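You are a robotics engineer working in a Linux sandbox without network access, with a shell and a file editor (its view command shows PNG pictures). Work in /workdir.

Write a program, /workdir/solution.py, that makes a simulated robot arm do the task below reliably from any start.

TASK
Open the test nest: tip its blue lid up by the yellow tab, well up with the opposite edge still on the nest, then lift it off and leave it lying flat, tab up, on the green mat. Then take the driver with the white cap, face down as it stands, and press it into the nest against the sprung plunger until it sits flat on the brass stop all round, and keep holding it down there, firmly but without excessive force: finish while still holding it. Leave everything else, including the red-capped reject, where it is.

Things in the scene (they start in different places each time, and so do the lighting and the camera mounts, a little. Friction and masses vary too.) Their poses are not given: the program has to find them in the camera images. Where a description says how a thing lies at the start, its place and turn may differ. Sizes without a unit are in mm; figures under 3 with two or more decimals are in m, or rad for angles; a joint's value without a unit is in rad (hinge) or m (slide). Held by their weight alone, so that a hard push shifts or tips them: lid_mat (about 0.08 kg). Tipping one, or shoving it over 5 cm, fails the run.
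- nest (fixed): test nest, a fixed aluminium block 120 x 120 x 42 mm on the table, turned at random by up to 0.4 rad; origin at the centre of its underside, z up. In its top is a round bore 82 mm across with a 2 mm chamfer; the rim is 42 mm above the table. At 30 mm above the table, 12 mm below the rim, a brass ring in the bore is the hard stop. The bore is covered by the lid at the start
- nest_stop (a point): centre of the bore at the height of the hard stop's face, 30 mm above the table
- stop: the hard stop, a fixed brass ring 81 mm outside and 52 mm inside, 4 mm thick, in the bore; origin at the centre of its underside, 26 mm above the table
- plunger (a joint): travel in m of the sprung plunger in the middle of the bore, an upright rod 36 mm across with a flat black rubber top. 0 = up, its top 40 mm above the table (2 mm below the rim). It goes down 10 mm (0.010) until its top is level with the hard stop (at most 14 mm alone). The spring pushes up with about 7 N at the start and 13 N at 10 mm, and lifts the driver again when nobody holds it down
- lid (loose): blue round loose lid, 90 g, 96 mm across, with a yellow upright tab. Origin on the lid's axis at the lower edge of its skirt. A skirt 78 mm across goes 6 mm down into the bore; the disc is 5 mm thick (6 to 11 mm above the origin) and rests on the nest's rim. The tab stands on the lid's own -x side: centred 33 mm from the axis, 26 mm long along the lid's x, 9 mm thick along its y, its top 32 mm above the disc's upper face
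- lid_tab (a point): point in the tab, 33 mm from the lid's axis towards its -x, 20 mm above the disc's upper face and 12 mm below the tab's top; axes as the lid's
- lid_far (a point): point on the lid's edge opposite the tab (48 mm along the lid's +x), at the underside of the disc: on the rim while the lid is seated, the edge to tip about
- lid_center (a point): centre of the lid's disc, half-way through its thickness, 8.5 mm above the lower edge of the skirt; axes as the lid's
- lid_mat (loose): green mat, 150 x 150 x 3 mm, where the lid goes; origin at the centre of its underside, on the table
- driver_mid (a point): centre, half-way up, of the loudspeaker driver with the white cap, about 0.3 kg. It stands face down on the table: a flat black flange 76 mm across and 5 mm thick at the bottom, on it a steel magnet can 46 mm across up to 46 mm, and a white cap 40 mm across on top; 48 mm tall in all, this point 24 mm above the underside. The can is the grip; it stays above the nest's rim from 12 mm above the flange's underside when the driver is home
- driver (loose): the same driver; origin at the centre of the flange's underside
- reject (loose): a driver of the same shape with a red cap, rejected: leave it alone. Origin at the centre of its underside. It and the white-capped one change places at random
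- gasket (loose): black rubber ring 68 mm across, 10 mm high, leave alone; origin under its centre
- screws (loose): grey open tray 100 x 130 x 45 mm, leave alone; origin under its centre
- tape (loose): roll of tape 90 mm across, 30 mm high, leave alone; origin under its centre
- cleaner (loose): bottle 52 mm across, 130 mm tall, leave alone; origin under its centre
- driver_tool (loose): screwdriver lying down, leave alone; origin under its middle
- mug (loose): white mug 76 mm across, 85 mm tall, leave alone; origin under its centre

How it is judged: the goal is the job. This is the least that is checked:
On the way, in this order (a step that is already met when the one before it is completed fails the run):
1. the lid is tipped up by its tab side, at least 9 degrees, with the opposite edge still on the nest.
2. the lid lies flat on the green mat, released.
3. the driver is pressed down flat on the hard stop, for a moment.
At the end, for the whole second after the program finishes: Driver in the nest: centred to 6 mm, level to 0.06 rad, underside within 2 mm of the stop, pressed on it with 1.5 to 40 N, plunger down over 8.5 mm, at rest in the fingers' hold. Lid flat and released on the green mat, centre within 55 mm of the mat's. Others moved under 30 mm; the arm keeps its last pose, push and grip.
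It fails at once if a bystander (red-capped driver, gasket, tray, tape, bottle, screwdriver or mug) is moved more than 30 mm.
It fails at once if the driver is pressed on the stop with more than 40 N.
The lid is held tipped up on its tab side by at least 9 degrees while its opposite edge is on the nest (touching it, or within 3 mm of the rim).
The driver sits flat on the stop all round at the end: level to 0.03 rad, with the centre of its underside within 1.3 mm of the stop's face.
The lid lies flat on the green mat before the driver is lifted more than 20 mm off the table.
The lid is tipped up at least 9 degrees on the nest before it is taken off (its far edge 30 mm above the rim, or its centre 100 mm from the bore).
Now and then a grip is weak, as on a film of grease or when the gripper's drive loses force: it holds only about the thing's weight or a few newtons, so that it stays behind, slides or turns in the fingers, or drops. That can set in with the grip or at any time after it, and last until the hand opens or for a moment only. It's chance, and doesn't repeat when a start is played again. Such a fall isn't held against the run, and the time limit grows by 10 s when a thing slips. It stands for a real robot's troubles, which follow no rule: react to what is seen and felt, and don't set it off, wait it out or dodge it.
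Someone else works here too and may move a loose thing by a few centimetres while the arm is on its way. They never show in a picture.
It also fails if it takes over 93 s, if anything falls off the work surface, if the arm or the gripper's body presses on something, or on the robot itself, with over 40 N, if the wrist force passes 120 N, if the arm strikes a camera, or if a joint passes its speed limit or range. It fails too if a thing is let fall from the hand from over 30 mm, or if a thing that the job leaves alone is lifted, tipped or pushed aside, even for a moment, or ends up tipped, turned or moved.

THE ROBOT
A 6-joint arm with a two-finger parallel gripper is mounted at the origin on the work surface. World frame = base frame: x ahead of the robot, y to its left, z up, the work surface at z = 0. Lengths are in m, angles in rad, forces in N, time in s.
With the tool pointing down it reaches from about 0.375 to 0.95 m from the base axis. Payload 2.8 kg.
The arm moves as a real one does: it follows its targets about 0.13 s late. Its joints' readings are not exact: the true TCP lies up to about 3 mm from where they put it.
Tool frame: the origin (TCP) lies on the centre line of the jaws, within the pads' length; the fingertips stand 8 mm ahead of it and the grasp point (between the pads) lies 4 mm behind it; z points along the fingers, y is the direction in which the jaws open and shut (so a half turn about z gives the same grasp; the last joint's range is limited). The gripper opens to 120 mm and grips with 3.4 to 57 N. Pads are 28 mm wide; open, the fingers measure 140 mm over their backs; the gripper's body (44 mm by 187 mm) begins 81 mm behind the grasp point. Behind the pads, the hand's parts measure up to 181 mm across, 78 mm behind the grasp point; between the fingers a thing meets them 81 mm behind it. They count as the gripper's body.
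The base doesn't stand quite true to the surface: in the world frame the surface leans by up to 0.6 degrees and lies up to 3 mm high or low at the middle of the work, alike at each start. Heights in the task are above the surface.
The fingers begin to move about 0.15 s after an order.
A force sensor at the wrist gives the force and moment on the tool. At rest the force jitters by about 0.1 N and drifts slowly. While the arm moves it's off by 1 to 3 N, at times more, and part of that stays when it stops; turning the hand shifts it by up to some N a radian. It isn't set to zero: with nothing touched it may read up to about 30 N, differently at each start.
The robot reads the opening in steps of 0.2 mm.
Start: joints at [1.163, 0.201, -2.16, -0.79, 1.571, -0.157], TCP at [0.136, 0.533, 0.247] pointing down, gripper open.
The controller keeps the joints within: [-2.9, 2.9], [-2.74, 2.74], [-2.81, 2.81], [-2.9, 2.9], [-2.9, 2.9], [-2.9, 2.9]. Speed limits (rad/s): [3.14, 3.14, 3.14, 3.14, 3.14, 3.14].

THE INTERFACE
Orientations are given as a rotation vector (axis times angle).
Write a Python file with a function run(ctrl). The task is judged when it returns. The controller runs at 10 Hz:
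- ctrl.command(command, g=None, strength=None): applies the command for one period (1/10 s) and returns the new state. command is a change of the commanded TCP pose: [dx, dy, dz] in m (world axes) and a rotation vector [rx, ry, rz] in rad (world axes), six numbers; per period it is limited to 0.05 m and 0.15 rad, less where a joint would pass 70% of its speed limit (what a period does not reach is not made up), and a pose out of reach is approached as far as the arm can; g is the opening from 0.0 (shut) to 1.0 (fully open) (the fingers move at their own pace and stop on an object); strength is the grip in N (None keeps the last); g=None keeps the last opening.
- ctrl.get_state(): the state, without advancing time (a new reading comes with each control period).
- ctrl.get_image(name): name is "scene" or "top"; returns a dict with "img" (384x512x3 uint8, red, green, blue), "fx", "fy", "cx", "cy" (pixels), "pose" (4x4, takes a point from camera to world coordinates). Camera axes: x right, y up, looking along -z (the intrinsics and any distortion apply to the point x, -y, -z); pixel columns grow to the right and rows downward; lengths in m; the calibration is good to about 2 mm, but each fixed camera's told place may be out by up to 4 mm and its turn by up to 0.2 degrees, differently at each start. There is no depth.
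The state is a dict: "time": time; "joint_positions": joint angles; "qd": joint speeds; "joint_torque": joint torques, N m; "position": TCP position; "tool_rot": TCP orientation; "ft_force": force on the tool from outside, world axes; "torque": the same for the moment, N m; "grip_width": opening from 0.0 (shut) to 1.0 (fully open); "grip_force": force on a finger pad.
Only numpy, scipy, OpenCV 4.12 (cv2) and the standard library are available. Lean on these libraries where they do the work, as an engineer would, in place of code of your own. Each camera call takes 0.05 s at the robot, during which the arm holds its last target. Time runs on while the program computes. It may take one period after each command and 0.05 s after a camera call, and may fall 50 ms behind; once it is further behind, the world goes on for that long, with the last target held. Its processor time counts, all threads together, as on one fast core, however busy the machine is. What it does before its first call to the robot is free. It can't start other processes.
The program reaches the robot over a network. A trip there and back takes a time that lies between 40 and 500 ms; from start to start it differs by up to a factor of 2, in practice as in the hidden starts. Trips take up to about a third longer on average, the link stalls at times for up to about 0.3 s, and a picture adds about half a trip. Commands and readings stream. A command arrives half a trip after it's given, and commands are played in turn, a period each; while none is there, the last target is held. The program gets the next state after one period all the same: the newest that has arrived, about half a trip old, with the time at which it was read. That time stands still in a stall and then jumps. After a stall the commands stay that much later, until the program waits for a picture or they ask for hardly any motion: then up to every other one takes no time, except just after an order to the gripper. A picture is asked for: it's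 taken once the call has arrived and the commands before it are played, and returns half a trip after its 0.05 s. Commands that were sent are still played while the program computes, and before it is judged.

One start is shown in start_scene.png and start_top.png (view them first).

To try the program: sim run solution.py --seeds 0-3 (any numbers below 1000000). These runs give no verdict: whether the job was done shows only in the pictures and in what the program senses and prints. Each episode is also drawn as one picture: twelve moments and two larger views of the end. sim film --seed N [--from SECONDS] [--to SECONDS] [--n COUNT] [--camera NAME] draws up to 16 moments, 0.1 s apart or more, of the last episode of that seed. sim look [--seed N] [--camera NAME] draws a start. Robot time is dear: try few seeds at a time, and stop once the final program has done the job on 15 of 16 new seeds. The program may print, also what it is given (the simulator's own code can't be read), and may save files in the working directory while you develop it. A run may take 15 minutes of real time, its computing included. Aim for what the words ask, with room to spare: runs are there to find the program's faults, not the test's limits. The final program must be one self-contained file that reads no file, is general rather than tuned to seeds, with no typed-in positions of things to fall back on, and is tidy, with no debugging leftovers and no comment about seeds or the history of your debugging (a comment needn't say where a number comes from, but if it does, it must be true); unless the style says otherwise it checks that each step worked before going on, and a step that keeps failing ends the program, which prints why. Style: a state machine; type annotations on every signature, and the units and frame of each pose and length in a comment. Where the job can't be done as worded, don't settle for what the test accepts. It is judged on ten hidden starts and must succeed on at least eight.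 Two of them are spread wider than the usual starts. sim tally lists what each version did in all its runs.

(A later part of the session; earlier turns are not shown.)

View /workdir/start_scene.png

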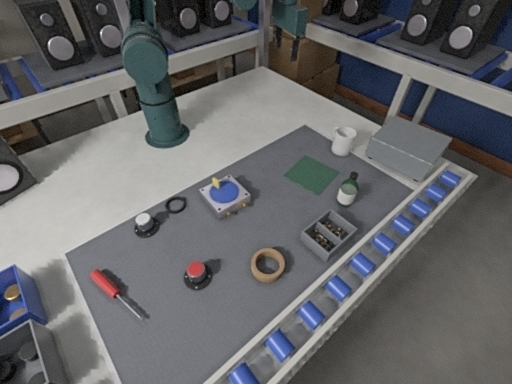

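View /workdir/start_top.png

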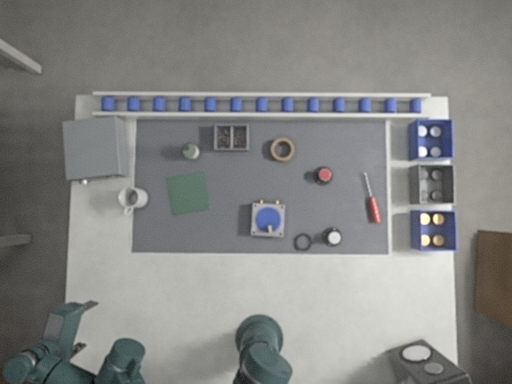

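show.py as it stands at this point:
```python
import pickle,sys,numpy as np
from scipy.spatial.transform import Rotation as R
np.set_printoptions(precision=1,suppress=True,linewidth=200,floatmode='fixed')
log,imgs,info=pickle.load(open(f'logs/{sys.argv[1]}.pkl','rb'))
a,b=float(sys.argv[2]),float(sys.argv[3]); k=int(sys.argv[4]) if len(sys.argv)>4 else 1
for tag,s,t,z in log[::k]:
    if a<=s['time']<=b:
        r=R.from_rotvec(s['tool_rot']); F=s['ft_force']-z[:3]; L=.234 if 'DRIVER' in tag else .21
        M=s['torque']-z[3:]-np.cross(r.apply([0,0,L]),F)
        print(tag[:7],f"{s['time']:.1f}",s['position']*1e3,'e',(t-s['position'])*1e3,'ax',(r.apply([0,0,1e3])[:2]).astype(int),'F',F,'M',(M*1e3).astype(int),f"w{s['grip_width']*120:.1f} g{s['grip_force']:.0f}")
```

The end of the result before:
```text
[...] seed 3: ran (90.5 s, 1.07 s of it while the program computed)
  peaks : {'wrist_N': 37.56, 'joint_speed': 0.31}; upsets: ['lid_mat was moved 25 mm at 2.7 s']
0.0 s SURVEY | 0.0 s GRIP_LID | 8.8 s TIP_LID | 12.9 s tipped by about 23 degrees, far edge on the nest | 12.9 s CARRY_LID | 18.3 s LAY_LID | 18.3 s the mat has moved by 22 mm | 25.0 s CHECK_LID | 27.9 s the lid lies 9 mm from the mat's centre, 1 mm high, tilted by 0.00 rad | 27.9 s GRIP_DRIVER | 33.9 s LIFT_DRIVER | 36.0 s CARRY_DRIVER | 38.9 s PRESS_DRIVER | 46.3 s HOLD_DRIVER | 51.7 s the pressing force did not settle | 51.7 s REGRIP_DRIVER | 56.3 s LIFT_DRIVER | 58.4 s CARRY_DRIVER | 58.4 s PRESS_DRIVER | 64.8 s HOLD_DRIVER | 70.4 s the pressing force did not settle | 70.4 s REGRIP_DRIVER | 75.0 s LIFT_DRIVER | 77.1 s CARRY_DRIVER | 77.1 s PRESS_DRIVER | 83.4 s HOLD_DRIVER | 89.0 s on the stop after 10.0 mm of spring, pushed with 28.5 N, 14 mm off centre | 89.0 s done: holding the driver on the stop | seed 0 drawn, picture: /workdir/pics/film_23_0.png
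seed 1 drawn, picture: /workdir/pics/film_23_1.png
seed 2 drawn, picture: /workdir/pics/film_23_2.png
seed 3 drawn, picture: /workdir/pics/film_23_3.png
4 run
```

```bash
cd /workdir; python3 show.py 3 41.5 45 3; python3 show.py 3 45 47.4; python3 show.py 3 47.4 56 4; echo; python3 show.py 1 44.3 51 3; echo; python3 show.py 0 45 47 2; echo; python3 show.py 2 38 42.5 2; echo;  python3 show.py 0 9 13 2; echo; python3 show.py 3 7.3 13 2
```

View /workdir/pics/film_23_2.png

```text
PRESS_D 41.7 [ 483.4 -106.4   68.8] e [ 1.3 -0.6 -1.6] ax [-3  2] F [-0.2 -0.0 -0.1] M [ 17 -66   4] w45.2 g55
PRESS_D 42.1 [ 483.7 -106.5   66.8] e [ 0.9 -0.5 -1.4] ax [-2  1] F [-0.2  0.0  0.1] M [-11 -58   9] w45.2 g55
PRESS_D 42.4 [ 483.5 -106.4   65.0] e [ 1.1 -0.6 -1.4] ax [-2  2] F [-0.1  0.3 -0.2] M [-77 -24  -1] w45.2 g55
PRESS_D 42.7 [ 483.9 -106.6   63.4] e [ 0.8 -0.4 -1.6] ax [-2  1] F [0.2 0.3 0.3] M [-93  22   8] w45.2 g55
PRESS_D 43.0 [ 483.9 -106.6   62.0] e [ 0.2 -0.2 -2.0] ax [-1  1] F [-3.0  1.6  6.6] M [-75 -13  13] w45.2 g55
PRESS_D 43.3 [ 483.9 -106.6   59.9] e [-1.2  0.4 -1.7] ax [-1  1] F [-2.7  1.4  8.3] M [-62 -17  27] w45.2 g55
PRESS_D 43.6 [ 483.8 -106.5   59.0] e [-1.9  0.7 -2.6] ax [-2  2] F [-1.0  0.3  9.0] M [ 22 -49  15] w45.2 g55
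PRESS_D 43.9 [ 483.7 -106.5   58.0] e [-2.0  0.7 -3.4] ax [-3  2] F [ 1.1 -0.4  9.5] M [-14 -77  11] w45.2 g55
PRESS_D 44.2 [ 483.7 -106.5   56.4] e [-2.3  0.9 -3.6] ax [-4  2] F [ 0.4 -0.1 10.3] M [-37 -97  20] w45.2 g55
PRESS_D 44.5 [ 483.7 -106.5   54.8] e [-2.6  1.0 -3.6] ax [-4  2] F [ 0.4 -0.2 11.5] M [ -5 -48   5] w45.2 g55
PRESS_D 44.7 [ 483.7 -106.5   53.4] e [-2.9  1.1 -3.5] ax [-4  2] F [ 0.5 -0.3 12.1] M [ -2 -64  21] w45.2 g55
PRESS_D 45.0 [ 483.7 -106.5   52.3] e [-3.1  1.2 -3.6] ax [-4  2] F [-0.8  0.0 15.1] M [  20 -170   28] w45.2 g55
PRESS_D 45.1 [ 483.7 -106.5   52.3] e [-3.6  1.4 -3.8] ax [-3  2] F [-3.2  0.4 19.2] M [ 158 -173   25] w45.2 g55
PRESS_D 45.2 [ 483.8 -106.6   52.3] e [-4.1  1.7 -3.9] ax [-2  1] F [-7.2  1.4 25.5] M [ 245 -322   38] w45.2 g55
PRESS_D 45.3 [ 483.8 -106.6   52.3] e [-4.2  1.7 -3.9] ax [-2  1] F [-9.4  2.0 29.2] M [ 268 -406   57] w45.2 g55
PRESS_D 45.4 [ 483.9 -106.6   52.3] e [-4.6  1.9 -3.9] ax [-1  1] F [-10.5   2.3  31.4] M [ 289 -478   51] w45.2 g55
PRESS_D 45.5 [ 484.0 -106.7   52.2] e [-5.1  2.0 -3.9] ax [-1  1] F [-9.5  2.1 30.7] M [ 284 -419   57] w45.2 g55
PRESS_D 45.7 [ 484.0 -106.6   52.2] e [-5.6  2.2 -3.9] ax [-1  1] F [-9.5  2.2 30.8] M [ 269 -422   57] w45.2 g55
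PRESS_D 45.7 [ 484.0 -106.7   52.2] e [-6.1  2.5 -3.9] ax [-1  1] F [-9.5  1.9 30.4] M [ 338 -412   56] w45.2 g55
PRESS_D 45.8 [ 484.0 -106.6   52.2] e [-6.7  2.7 -3.9] ax [-1  1] F [-9.5  2.2 30.4] M [ 287 -420   41] w45.2 g55
PRESS_D 46.0 [ 484.0 -106.7   52.2] e [-7.2  2.9 -3.9] ax [-1  1] F [-9.4  2.0 30.6] M [ 312 -366   56] w45.2 g55
PRESS_D 46.0 [ 484.0 -106.7   52.3] e [-7.6  3.1 -3.9] ax [-1  1] F [-9.4  1.9 30.6] M [ 329 -385   69] w45.2 g55
PRESS_D 46.1 [ 484.0 -106.7   52.2] e [-7.8  3.2 -3.9] ax [-1  1] F [-9.5  1.8 33.9] M [ 338 -448   45] w45.2 g55
PRESS_D 46.3 [ 484.0 -106.6   52.2] e [-7.9  3.2 -3.9] ax [-2  1] F [-9.5  1.8 37.1] M [ 351 -484   54] w45.2 g55
HOLD_DR 46.3 [ 484.0 -106.7   52.2] e [-7.8  3.2 -3.8] ax [-2  2] F [-9.6  2.1 39.0] M [ 262 -483   44] w45.2 g55
HOLD_DR 46.4 [ 484.0 -106.7   52.2] e [-7.9  3.2 -3.9] ax [-3  2] F [-8.0  1.5 38.1] M [ 300 -394   58] w45.2 g55
HOLD_DR 46.5 [ 484.0 -106.6   52.2] e [-7.8  3.2 -3.9] ax [-4  2] F [-4.9  0.5 33.9] M [ 265 -333   53] w45.2 g55
HOLD_DR 46.7 [ 483.9 -106.6   52.2] e [-7.8  3.2 -3.9] ax [-4  2] F [-4.2  0.2 33.0] M [ 282 -324   54] w45.2 g55
HOLD_DR 46.8 [ 484.0 -106.6   52.2] e [-7.8  3.2 -3.9] ax [-4  2] F [-3.9  0.4 33.0] M [ 238 -254   28] w45.2 g55
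HOLD_DR 46.9 [ 484.0 -106.6   52.2] e [-7.8  3.2 -3.9] ax [-4  2] F [-3.9  0.0 33.0] M [ 317 -288   40] w45.2 g55
HOLD_DR 47.0 [ 483.9 -106.6   52.2] e [-7.8  3.2 -3.9] ax [-4  2] F [-4.0 -0.0 32.8] M [ 314 -310   38] w45.2 g55
HOLD_DR 47.1 [ 484.0 -106.6   52.2] e [-7.8  3.2 -3.9] ax [-4  2] F [-3.9 -0.1 32.9] M [ 352 -271   37] w45.2 g55
HOLD_DR 47.2 [ 484.0 -106.6   52.2] e [-7.8  3.2 -2.8] ax [-4  2] F [-3.8  0.2 33.0] M [ 270 -257   34] w45.2 g55
HOLD_DR 47.3 [ 484.0 -106.6   52.2] e [-7.8  3.2 -2.8] ax [-4  2] F [-3.9  0.1 33.1] M [ 317 -265   47] w45.2 g55
HOLD_DR 47.4 [ 484.0 -106.6   52.2] e [-7.8  3.2 -2.8] ax [-4  2] F [-3.9  0.2 33.0] M [ 279 -284   32] w45.2 g55
HOLD_DR 47.8 [ 483.8 -106.6   52.3] e [-7.7  3.1 -2.9] ax [-6  3] F [ 3.9 -2.2 20.3] M [212 -41   4] w45.2 g55
HOLD_DR 48.1 [ 483.8 -106.6   52.3] e [-7.7  3.1 -3.7] ax [-6  3] F [ 3.9 -2.2 20.4] M [190 -19 -15] w45.2 g55
HOLD_DR 48.6 [ 483.8 -106.6   52.3] e [-7.7  3.1 -3.7] ax [-6  3] F [ 4.0 -2.1 20.1] M [185 -12   2] w45.2 g55
HOLD_DR 48.9 [ 483.8 -106.6   52.3] e [-7.7  3.1 -4.6] ax [-6  3] F [ 4.0 -2.2 20.4] M [189  -7   3] w45.2 g55
HOLD_DR 49.4 [ 483.8 -106.6   52.3] e [-7.7  3.1 -4.6] ax [-6  3] F [ 3.7 -2.1 20.2] M [188 -89  -4] w45.2 g55
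HOLD_DR 49.7 [ 483.8 -106.6   52.3] e [-7.7  3.1 -4.6] ax [-6  3] F [ 4.0 -2.2 20.4] M [202 -10 -14] w45.2 g55
HOLD_DR 50.1 [ 483.8 -106.6   52.3] e [-7.7  3.1 -5.5] ax [-6  3] F [ 3.8 -2.3 20.3] M [213 -56  -1] w45.2 g55
HOLD_DR 50.5 [ 483.8 -106.6   52.3] e [-7.7  3.1 -5.5] ax [-6  3] F [ 3.9 -2.2 20.2] M [182 -49   0] w45.2 g55
HOLD_DR 51.0 [ 483.8 -106.6   52.3] e [-7.7  3.1 -6.3] ax [-6  3] F [ 3.8 -2.2 20.5] M [179 -51   3] w45.2 g55
HOLD_DR 51.4 [ 483.9 -106.6   52.2] e [-7.8  3.2 -6.3] ax [-5  3] F [-3.8 -0.0 33.9] M [ 307 -301   15] w45.2 g55
REGRIP_ 51.7 [ 483.9 -106.6   52.2] e [-7.4  3.0 -4.9] ax [-5  3] F [-3.6  0.2 33.9] M [ 250 -250   18] w45.2 g55
REGRIP_ 52.2 [ 483.9 -106.6   52.2] e [-1.8  0.7 -1.6] ax [-5  3] F [-3.6  0.2 33.9] M [ 246 -232   18] w45.2 g55
REGRIP_ 52.6 [ 484.0 -106.6   52.3] e [ 0.8 -0.4  0.7] ax [-2  1] F [-3.7  1.1 17.4] M [  51 -202   23] w45.2 g55
REGRIP_ 52.9 [ 484.3 -106.7   52.4] e [ 0.5 -0.4  3.8] ax [0 0] F [-6.6  2.0 17.0] M [ 146 -183   16] w45.2 g55
REGRIP_ 53.4 [ 484.3 -106.7   53.3] e [ 0.4 -0.3  6.2] ax [0 0] F [-4.7  2.2 11.8] M [-29 -47  21] w45.2 g55
REGRIP_ 53.8 [ 484.5 -106.7   56.3] e [ 0.3 -0.3  6.3] ax [0 1] F [-4.6  1.8  9.6] M [ 38 -32  14] w45.2 g55
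REGRIP_ 54.1 [ 485.2 -107.0   59.5] e [-0.5 -0.0  6.3] ax [1 0] F [-3.6  1.7  8.2] M [ 14 -45  23] w45.2 g55
REGRIP_ 54.5 [ 485.6 -107.5   64.6] e [-0.8  0.5  3.6] ax [0 0] F [ 0.4 -0.0 -0.4] M [-23  62  23] w45.2 g55
REGRIP_ 54.9 [ 484.0 -106.8   67.3] e [ 0.7 -0.3  0.9] ax [-1  1] F [-0.3  0.6  2.1] M [-114  -28    4] w46.2 g0
REGRIP_ 55.4 [ 483.9 -106.7   67.5] e [ 0.9 -0.3  0.7] ax [-1  1] F [-0.1  0.4  3.5] M [-88 -23   9] w79.9 g0
REGRIP_ 55.7 [ 483.7 -106.6   67.4] e [ 1.1 -0.4 -3.4] ax [-2  1] F [-0.2 -0.2 -0.1] M [ 52 -36 -16] w79.9 g0

PRESS_D 44.4 [573.4 136.1  52.1] e [-3.6 -0.6 -4.1] ax [-3  0] F [-3.5 -0.6 17.3] M [  51 -119   -5] w45.2 g55
PRESS_D 44.7 [573.5 136.1  52.1] e [-4.8 -0.7 -4.4] ax [-2  0] F [-10.4  -1.9  27.1] M [ 196 -284  -13] w45.2 g55
PRESS_D 45.0 [573.5 136.1  52.1] e [-6.0 -0.8 -4.4] ax [-2  0] F [-10.5  -1.9  27.2] M [ 191 -298  -20] w45.2 g55
PRESS_D 45.3 [573.5 136.1  52.1] e [-7.6 -1.0 -4.4] ax [-2  0] F [-10.7  -1.9  27.2] M [ 199 -354  -20] w45.2 g55
PRESS_D 45.6 [573.5 136.1  52.1] e [-8.4 -1.0 -4.4] ax [-4  0] F [-9.1 -2.0 30.7] M [ 258 -374  -19] w45.2 g55
HOLD_DR 45.9 [573.5 136.1  52.1] e [-8.4 -1.0 -4.4] ax [-5  0] F [-7.6 -1.7 32.9] M [ 213 -277    1] w45.2 g55
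HOLD_DR 46.2 [573.5 136.1  52.1] e [-8.4 -1.0 -4.4] ax [-5  0] F [-7.8 -1.5 33.2] M [ 185 -328   -1] w45.2 g55
HOLD_DR 46.5 [573.5 136.1  52.1] e [-8.4 -1.0 -3.3] ax [-5  0] F [-7.8 -1.5 33.2] M [ 187 -329   -2] w45.2 g55
HOLD_DR 46.8 [573.4 136.1  52.1] e [-8.3 -1.0 -3.4] ax [-6  0] F [-1.1 -0.4 24.0] M [  85 -144   -9] w45.2 g55
HOLD_DR 47.1 [573.4 136.1  52.1] e [-8.2 -1.0 -3.4] ax [-7  0] F [ 1.2 -0.4 21.1] M [131 -95  -3] w45.2 g55
HOLD_DR 47.4 [573.4 136.1  52.1] e [-8.2 -1.0 -4.1] ax [-7  0] F [ 1.1 -0.3 21.1] M [ 105 -100    4] w45.2 g55
HOLD_DR 47.7 [573.4 136.1  52.1] e [-8.2 -1.0 -4.1] ax [-7  0] F [ 1.3 -0.4 21.2] M [123 -68 -12] w45.2 g55
HOLD_DR 48.0 [573.3 136.1  52.1] e [-8.2 -1.0 -4.1] ax [-7  0] F [ 1.5 -0.2 20.9] M [ 91 -29 -14] w45.2 g55
HOLD_DR 48.3 [573.4 136.1  52.1] e [-8.2 -1.0 -4.9] ax [-7  0] F [ 1.1 -0.1 21.1] M [  63 -123   -6] w45.2 g55
HOLD_DR 48.6 [573.3 136.1  52.1] e [-8.2 -1.0 -4.8] ax [-7  0] F [ 1.3 -0.2 21.1] M [ 85 -64   9] w45.2 g55
HOLD_DR 48.9 [573.3 136.1  52.1] e [-8.2 -1.0 -4.9] ax [-7  0] F [ 1.3 -0.2 21.0] M [ 70 -57   1] w45.2 g55
HOLD_DR 49.2 [573.4 136.1  52.1] e [-8.2 -1.0 -5.6] ax [-7  0] F [ 1.2 -0.2 21.2] M [ 90 -82   4] w45.2 g55
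HOLD_DR 49.5 [573.4 136.1  52.1] e [-8.2 -1.0 -5.6] ax [-7  0] F [ 1.4 -0.5 21.3] M [143 -35  -3] w45.2 g55
HOLD_DR 49.8 [573.4 136.1  52.1] e [-8.2 -1.0 -5.6] ax [-7  0] F [ 1.4 -0.5 21.2] M [137 -37 -10] w45.2 g55
HOLD_DR 50.1 [573.4 136.1  52.1] e [-8.2 -1.0 -6.3] ax [-7  0] F [ 1.4 -0.3 21.1] M [105 -37   0] w45.2 g55
HOLD_DR 50.4 [573.4 136.1  52.1] e [-8.2 -1.0 -6.3] ax [-7  0] F [ 1.3 -0.4 21.3] M [142 -47 -10] w45.2 g55
HOLD_DR 50.7 [573.4 136.1  52.1] e [-8.2 -1.0 -6.3] ax [-7  0] F [ 1.2 -0.5 21.5] M [ 151 -102   -3] w45.2 g55

PRESS_D 45.0 [ 634.7 -121.6   52.7] e [-4.8  1.4 -5.2] ax [-1  1] F [-0.6 -0.2 18.0] M [128 -32  27] w45.2 g55
PRESS_D 45.2 [ 634.8 -121.6   52.6] e [-5.8  1.8 -5.6] ax [0 1] F [-4.7  0.1 23.2] M [ 295 -200   35] w45.2 g55
PRESS_D 45.4 [ 634.8 -121.6   52.6] e [-6.2  1.9 -5.6] ax [0 1] F [-6.2  0.6 25.3] M [ 264 -270   22] w45.2 g55
PRESS_D 45.6 [ 634.8 -121.6   52.6] e [-7.1  2.2 -5.6] ax [0 1] F [-6.2  0.7 25.2] M [ 261 -264   22] w45.2 g55
PRESS_D 45.8 [ 634.8 -121.6   52.6] e [-8.1  2.5 -5.6] ax [0 1] F [-6.2  0.8 25.2] M [ 211 -269   32] w45.2 g55
PRESS_D 46.0 [ 634.8 -121.6   52.6] e [-8.8  2.8 -5.6] ax [0 1] F [-5.6  0.7 25.4] M [ 218 -260   24] w45.2 g55
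HOLD_DR 46.1 [ 634.8 -121.6   52.6] e [-8.9  2.8 -5.6] ax [-1  2] F [-3.8  0.3 26.6] M [ 171 -242   30] w45.2 g55
HOLD_DR 46.4 [ 634.8 -121.6   52.6] e [-8.9  2.8 -5.6] ax [-2  2] F [-1.9 -0.3 27.8] M [ 156 -198    4] w45.2 g55
HOLD_DR 46.5 [ 634.8 -121.6   52.6] e [-8.8  2.8 -5.6] ax [-3  2] F [-1.3 -0.2 28.3] M [ 126 -123   22] w45.2 g55
HOLD_DR 46.8 [ 634.8 -121.6   52.6] e [-8.8  2.8 -5.6] ax [-3  2] F [-1.4 -0.3 27.9] M [ 140 -151   21] w45.2 g55

LIFT_DR 38.0 [ 662.6 -186.8   23.2] e [ 0.8 -0.5 10.8] ax [-2  1] F [ 0.4 -0.3 -2.0] M [21 62  2] w45.4 g26
LIFT_DR 38.3 [ 664.6 -187.5   31.6] e [-1.2  0.2  2.4] ax [2 0] F [-0.7 -0.7 -2.5] M [ 152 -115   -7] w45.4 g26
LIFT_DR 38.5 [ 664.2 -187.4   33.9] e [-0.8  0.1  0.1] ax [1 0] F [ 0.4 -0.3 -2.0] M [28 50  7] w45.4 g26
CARRY_D 38.7 [ 663.7 -187.1   33.9] e [-0.3 -0.1  1.5] ax [0 0] F [ 0.3 -0.3 -0.9] M [  5 -36   7] w45.4 g26
CARRY_D 38.9 [ 663.6 -187.1   33.9] e [-0.2 -0.2 11.7] ax [0 0] F [ 0.9 -0.5  0.2] M [33 65 -7] w45.4 g26
CARRY_D 39.1 [ 663.1 -186.9   33.9] e [ 0.3 -0.3 28.1] ax [0 0] F [ 0.5 -0.5 -0.5] M [42 -7 -6] w45.4 g26
CARRY_D 39.3 [ 661.8 -186.3   38.6] e [ 1.6 -1.0 39.8] ax [-4  2] F [-0.5  0.1 -3.3] M [-17 -76   4] w45.4 g26
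CARRY_D 39.5 [ 665.0 -187.7   56.7] e [-1.6  0.5 31.9] ax [ 5 -1] F [ 1.2 -0.3  1.4] M [ 68 213 -10] w20.8 g0
CARRY_D 39.6 [ 662.8 -186.8   67.0] e [-0.7  1.2 23.0] ax [-1  1] F [-0.2 -0.4 -0.2] M [116 -20 -10] w0.8 g0
CARRY_D 39.8 [ 663.3 -186.9   83.0] e [-1.2  1.4  7.0] ax [0 0] F [0.3 0.1 0.0] M [-23  69 -16] w0.4 g0
CARRY_D 40.1 [ 662.5 -186.6   89.1] e [-0.3  1.0  0.9] ax [0 1] F [-0.2 -0.3  0.4] M [ 80 -54 -10] w0.4 g0
CARRY_D 40.2 [ 661.0 -186.0   88.6] e [1.1 0.4 1.4] ax [-2  1] F [ 0.0 -0.4  0.1] M [ 99  11 -10] w0.4 g0
CARRY_D 40.5 [ 661.3 -185.2   88.9] e [ 0.8 -0.3  1.1] ax [-2  1] F [ 0.4 -0.4  0.1] M [85 93  1] w0.4 g0
CARRY_D 40.7 [ 661.4 -185.1   89.0] e [ 0.7 -0.5  1.0] ax [-2  1] F [ 0.3 -0.3 -0.4] M [61 64 -4] w0.4 g0
CARRY_D 40.9 [ 661.4 -185.1   89.0] e [ 0.7 -0.5  1.0] ax [-2  1] F [ 0.1 -0.5 -0.1] M [127  33  -8] w11.9 g0
CARRY_D 41.1 [ 661.4 -185.1   89.0] e [ 0.7 -0.5  1.0] ax [-2  1] F [ 0.1 -0.2  0.1] M [45 32 -1] w66.6 g0
CARRY_D 41.3 [ 661.4 -185.1   89.0] e [ 0.7 -0.5  1.0] ax [-2  1] F [ 0.2 -0.4 -0.1] M [101  55  -8] w79.9 g0
CARRY_D 41.5 [ 661.4 -185.1   89.0] e [ 0.7 -0.5  3.7] ax [-1  1] F [-0.1 -0.0 -0.1] M [ 22 -16  -3] w79.9 g0
CARRY_D 41.7 [ 661.4 -185.1   89.0] e [ 0.7 -0.5 22.4] ax [-2  1] F [ 0.2 -0.1 -0.0] M [42 32  3] w79.9 g0
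CARRY_D 41.9 [ 661.3 -185.2   89.3] e [ 0.8 -0.4 45.3] ax [-2  1] F [-0.2 -0.3 -0.8] M [ 78 -35   1] w79.9 g0
CARRY_D 42.1 [ 662.2 -185.6  103.3] e [-0.1 -0.0 41.7] ax [1 0] F [-0.9  0.5 -0.6] M [-111 -194  -12] w79.9 g0
REFIND_ 42.2 [ 661.3 -185.1  122.7] e [ 0.9 -0.4 37.3] ax [0 0] F [ 0.6 -0.8  0.2] M [189 149  -8] w79.9 g0
REFIND_ 42.5 [ 659.9 -184.5  139.2] e [ 2.2 -1.1 35.8] ax [-2  1] F [ 0.2 -0.1  0.7] M [33 47  0] w79.9 g0

GRIP_LI 9.0 [ 601.5 -116.6   63.3] e [ 0.6 -0.5  0.7] ax [-1  0] F [ 0.1 -0.3  0.2] M [ 0 23 -2] w8.8 g55
TIP_LID 9.2 [ 601.5 -116.9   63.4] e [ 0.7 -0.3  1.1] ax [-1  0] F [-0.0 -0.2  0.2] M [22  3 -4] w8.8 g55
TIP_LID 9.4 [ 601.5 -117.1   63.3] e [ 0.9 -0.1  2.9] ax [-1  0] F [ 0.1 -0.1  0.2] M [13 17 12] w8.8 g55
TIP_LID 9.7 [ 602.0 -117.3   63.5] e [0.9 0.1 4.9] ax [0 0] F [-0.2 -0.8 -0.4] M [144 -16   0] w8.8 g55
TIP_LID 9.9 [ 602.5 -117.5   64.1] e [1.1 0.1 6.8] ax [-12   4] F [ 0.9 -0.7  2.5] M [ -14 -265   -1] w8.8 g55
TIP_LID 10.0 [ 601.5 -117.9   65.9] e [3.2 0.3 7.9] ax [-33   8] F [0.4 0.4 0.5] M [ -82 -152   13] w8.8 g55
TIP_LID 10.3 [ 601.9 -118.2   68.7] e [4.1 0.5 8.2] ax [-66  15] F [ 1.2  1.2 -1.6] M [  40 -192   26] w8.8 g55
TIP_LID 10.5 [ 602.8 -118.6   71.6] e [4.9 0.6 8.7] ax [-103   20] F [ 0.6  1.2 -0.4] M [  -1 -145   34] w8.8 g55
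TIP_LID 10.7 [ 603.9 -119.3   74.8] e [5.5 1.1 8.9] ax [-143   25] F [0.3 0.0 0.9] M [  75 -178    3] w8.8 g55
TIP_LID 10.9 [ 605.6 -119.7   78.4] e [5.6 1.1 8.5] ax [-189   32] F [-0.3 -0.0  1.0] M [  39 -385  -26] w8.8 g55
TIP_LID 11.1 [ 607.5 -120.0   82.0] e [5.5 1.2 7.8] ax [-235   39] F [0.3 0.2 0.6] M [ -23 -313  -24] w8.8 g55
TIP_LID 11.2 [ 608.5 -120.4   85.2] e [6.1 1.3 6.8] ax [-271   44] F [-0.2  0.2 -1.5] M [-107 -278  -37] w8.8 g55
TIP_LID 11.5 [ 611.7 -121.1   91.8] e [4.1 1.8 1.5] ax [-308   50] F [ 0.3 -0.5 -1.4] M [  40 -193  -83] w8.8 g55
TIP_LID 11.7 [ 613.4 -121.3   94.4] e [ 3.3  1.9 -1.0] ax [-340   54] F [-0.3 -0.6 -1.0] M [  55 -387  -95] w8.8 g55
TIP_LID 11.9 [ 614.9 -120.2   93.9] e [ 2.0  0.8 -1.2] ax [-364   57] F [-0.1 -0.3 -1.0] M [ -10 -394  -89] w8.8 g55
TIP_LID 12.0 [ 615.7 -119.5   93.0] e [ 1.2  0.1 -0.2] ax [-379   59] F [-0.1 -0.7 -0.7] M [  49 -382 -123] w8.8 g55
TIP_LID 12.2 [ 616.9 -119.6   92.9] e [ 0.1  0.1 -0.2] ax [-383   59] F [-0.9 -0.0  3.3] M [ -92 -583  -67] w8.8 g55
TIP_LID 12.5 [ 616.9 -119.5   92.8] e [0.1 0.1 0.4] ax [-384   59] F [-1.6  0.1  5.2] M [-128 -730  -79] w8.8 g55
TIP_LID 12.7 [ 616.9 -119.5   92.8] e [0.0 0.1 0.4] ax [-384   59] F [-1.4 -0.1  5.3] M [ -99 -729  -88] w8.8 g55

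GRIP_LI 7.4 [ 451.8 -101.3   63.6] e [ 0.5 -0.1  0.4] ax [0 0] F [-0.0  0.0  0.3] M [ -2 -14   0] w40.0 g0
GRIP_LI 7.6 [ 451.8 -101.4   63.5] e [ 0.5 -0.0  0.5] ax [0 0] F [-0.1 -0.3  0.2] M [ 55 -23  -4] w33.9 g0
GRIP_LI 7.8 [ 451.9 -101.0   63.6] e [ 0.3 -0.5  0.4] ax [0 2] F [0.1 1.5 1.0] M [-72  36  48] w9.0 g5
GRIP_LI 8.1 [ 451.9 -101.0   63.5] e [ 0.4 -0.2  0.5] ax [0 2] F [0.1 1.5 1.4] M [-22  51  42] w9.0 g5
GRIP_LI 8.2 [ 451.9 -101.0   63.5] e [0.4 0.0 0.5] ax [0 2] F [0.2 1.6 1.2] M [-31  41  33] w9.0 g5
GRIP_LI 8.4 [ 452.0 -101.0   63.6] e [0.4 0.3 0.4] ax [0 2] F [0.0 1.9 2.1] M [-109   67   36] w8.8 g55
GRIP_LI 8.6 [ 451.9 -101.0   63.6] e [0.5 0.6 0.4] ax [0 1] F [-0.3  2.3  1.5] M [-122  -45   58] w8.8 g55
GRIP_LI 8.8 [ 451.9 -101.0   63.6] e [0.6 1.0 0.4] ax [0 1] F [0.1 2.3 1.9] M [-16   1  69] w8.8 g55
TIP_LID 9.0 [ 451.9 -101.0   63.6] e [0.6 1.0 1.0] ax [0 1] F [0.5 2.6 1.5] M [-32   7  99] w8.8 g55
TIP_LID 9.2 [ 452.0 -101.0   63.6] e [0.8 0.9 2.7] ax [0 1] F [0.8 3.0 1.3] M [-30  -4 128] w8.8 g55
TIP_LID 9.4 [ 452.0 -101.0   63.6] e [1.3 0.8 5.0] ax [0 0] F [-0.4  3.5  1.5] M [-51 -55 121] w8.8 g55
TIP_LID 9.6 [ 452.3 -101.0   64.1] e [1.7 0.6 6.9] ax [-12   1] F [-0.6  2.5  4.5] M [-130 -429   37] w8.8 g55
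TIP_LID 9.8 [ 452.1 -100.9   65.9] e [2.9 0.4 8.2] ax [-31   5] F [1.2 0.8 0.8] M [  13 -157   32] w8.8 g55
TIP_LID 10.0 [ 452.6 -100.8   68.8] e [3.8 0.0 8.6] ax [-65  11] F [ 1.3  1.4 -0.5] M [ -93 -105   33] w8.8 g55
TIP_LID 10.2 [ 453.4 -101.1   71.7] e [4.6 0.0 9.1] ax [-102   17] F [1.0 0.4 0.5] M [ 49 -33  23] w8.8 g55
TIP_LID 10.4 [ 454.6 -101.6   74.9] e [5.1 0.2 9.2] ax [-143   24] F [-0.5  0.2  0.5] M [  -6 -367    8] w8.8 g55
TIP_LID 10.6 [ 456.1 -101.9   78.2] e [5.4 0.2 9.1] ax [-185   32] F [-0.1  0.4  1.1] M [ -54 -361   22] w8.8 g55
TIP_LID 10.8 [ 457.7 -102.2   81.3] e [5.6 0.1 8.8] ax [-225   39] F [0.2 0.6 2.2] M [-113 -353   31] w8.8 g55
TIP_LID 11.0 [ 459.6 -102.5   84.6] e [5.3 0.2 7.9] ax [-268   47] F [0.3 0.3 2.4] M [ -55 -411   21] w8.8 g55
TIP_LID 11.2 [ 461.5 -102.9   87.6] e [4.6 0.3 6.4] ax [-309   54] F [-0.2  0.2  3.1] M [ -36 -566   17] w8.8 g55
TIP_LID 11.4 [ 463.0 -103.1   89.8] e [3.9 0.4 4.4] ax [-338   60] F [0.3 0.3 2.9] M [ -50 -504   13] w8.8 g55
TIP_LID 11.6 [ 464.3 -103.2   91.7] e [2.9 0.5 2.0] ax [-362   65] F [ 0.5 -0.3  1.2] M [-131 -400  -18] w8.8 g55
TIP_LID 11.8 [ 465.4 -102.5   93.3] e [ 1.8 -0.2  0.4] ax [-378   70] F [ 0.0  0.1 -1.3] M [ -53 -263    0] w8.8 g55
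TIP_LID 12.0 [ 466.9 -102.9   94.4] e [ 0.3  0.1 -0.6] ax [-381   70] F [ 0.1  0.1 -1.1] M [ -68 -263    1] w8.8 g55
TIP_LID 12.2 [ 467.1 -102.9   94.5] e [ 0.1  0.2 -1.2] ax [-381   70] F [-0.0  0.2 -1.0] M [ -92 -305    4] w8.8 g55
TIP_LID 12.4 [ 467.3 -103.0   94.4] e [-0.1  0.2 -1.9] ax [-381   70] F [ 0.4  0.1 -1.0] M [ -54 -256    4] w8.8 g55
TIP_LID 12.6 [ 466.9 -102.8   93.4] e [ 0.3  0.1 -1.7] ax [-383   70] F [-0.3  0.6  0.6] M [-137 -382   46] w8.8 g55
TIP_LID 12.8 [ 467.0 -103.0   92.8] e [ 0.2  0.2 -0.6] ax [-383   70] F [-2.4  1.2  8.8] M [-207 -824   42] w8.8 g55
```

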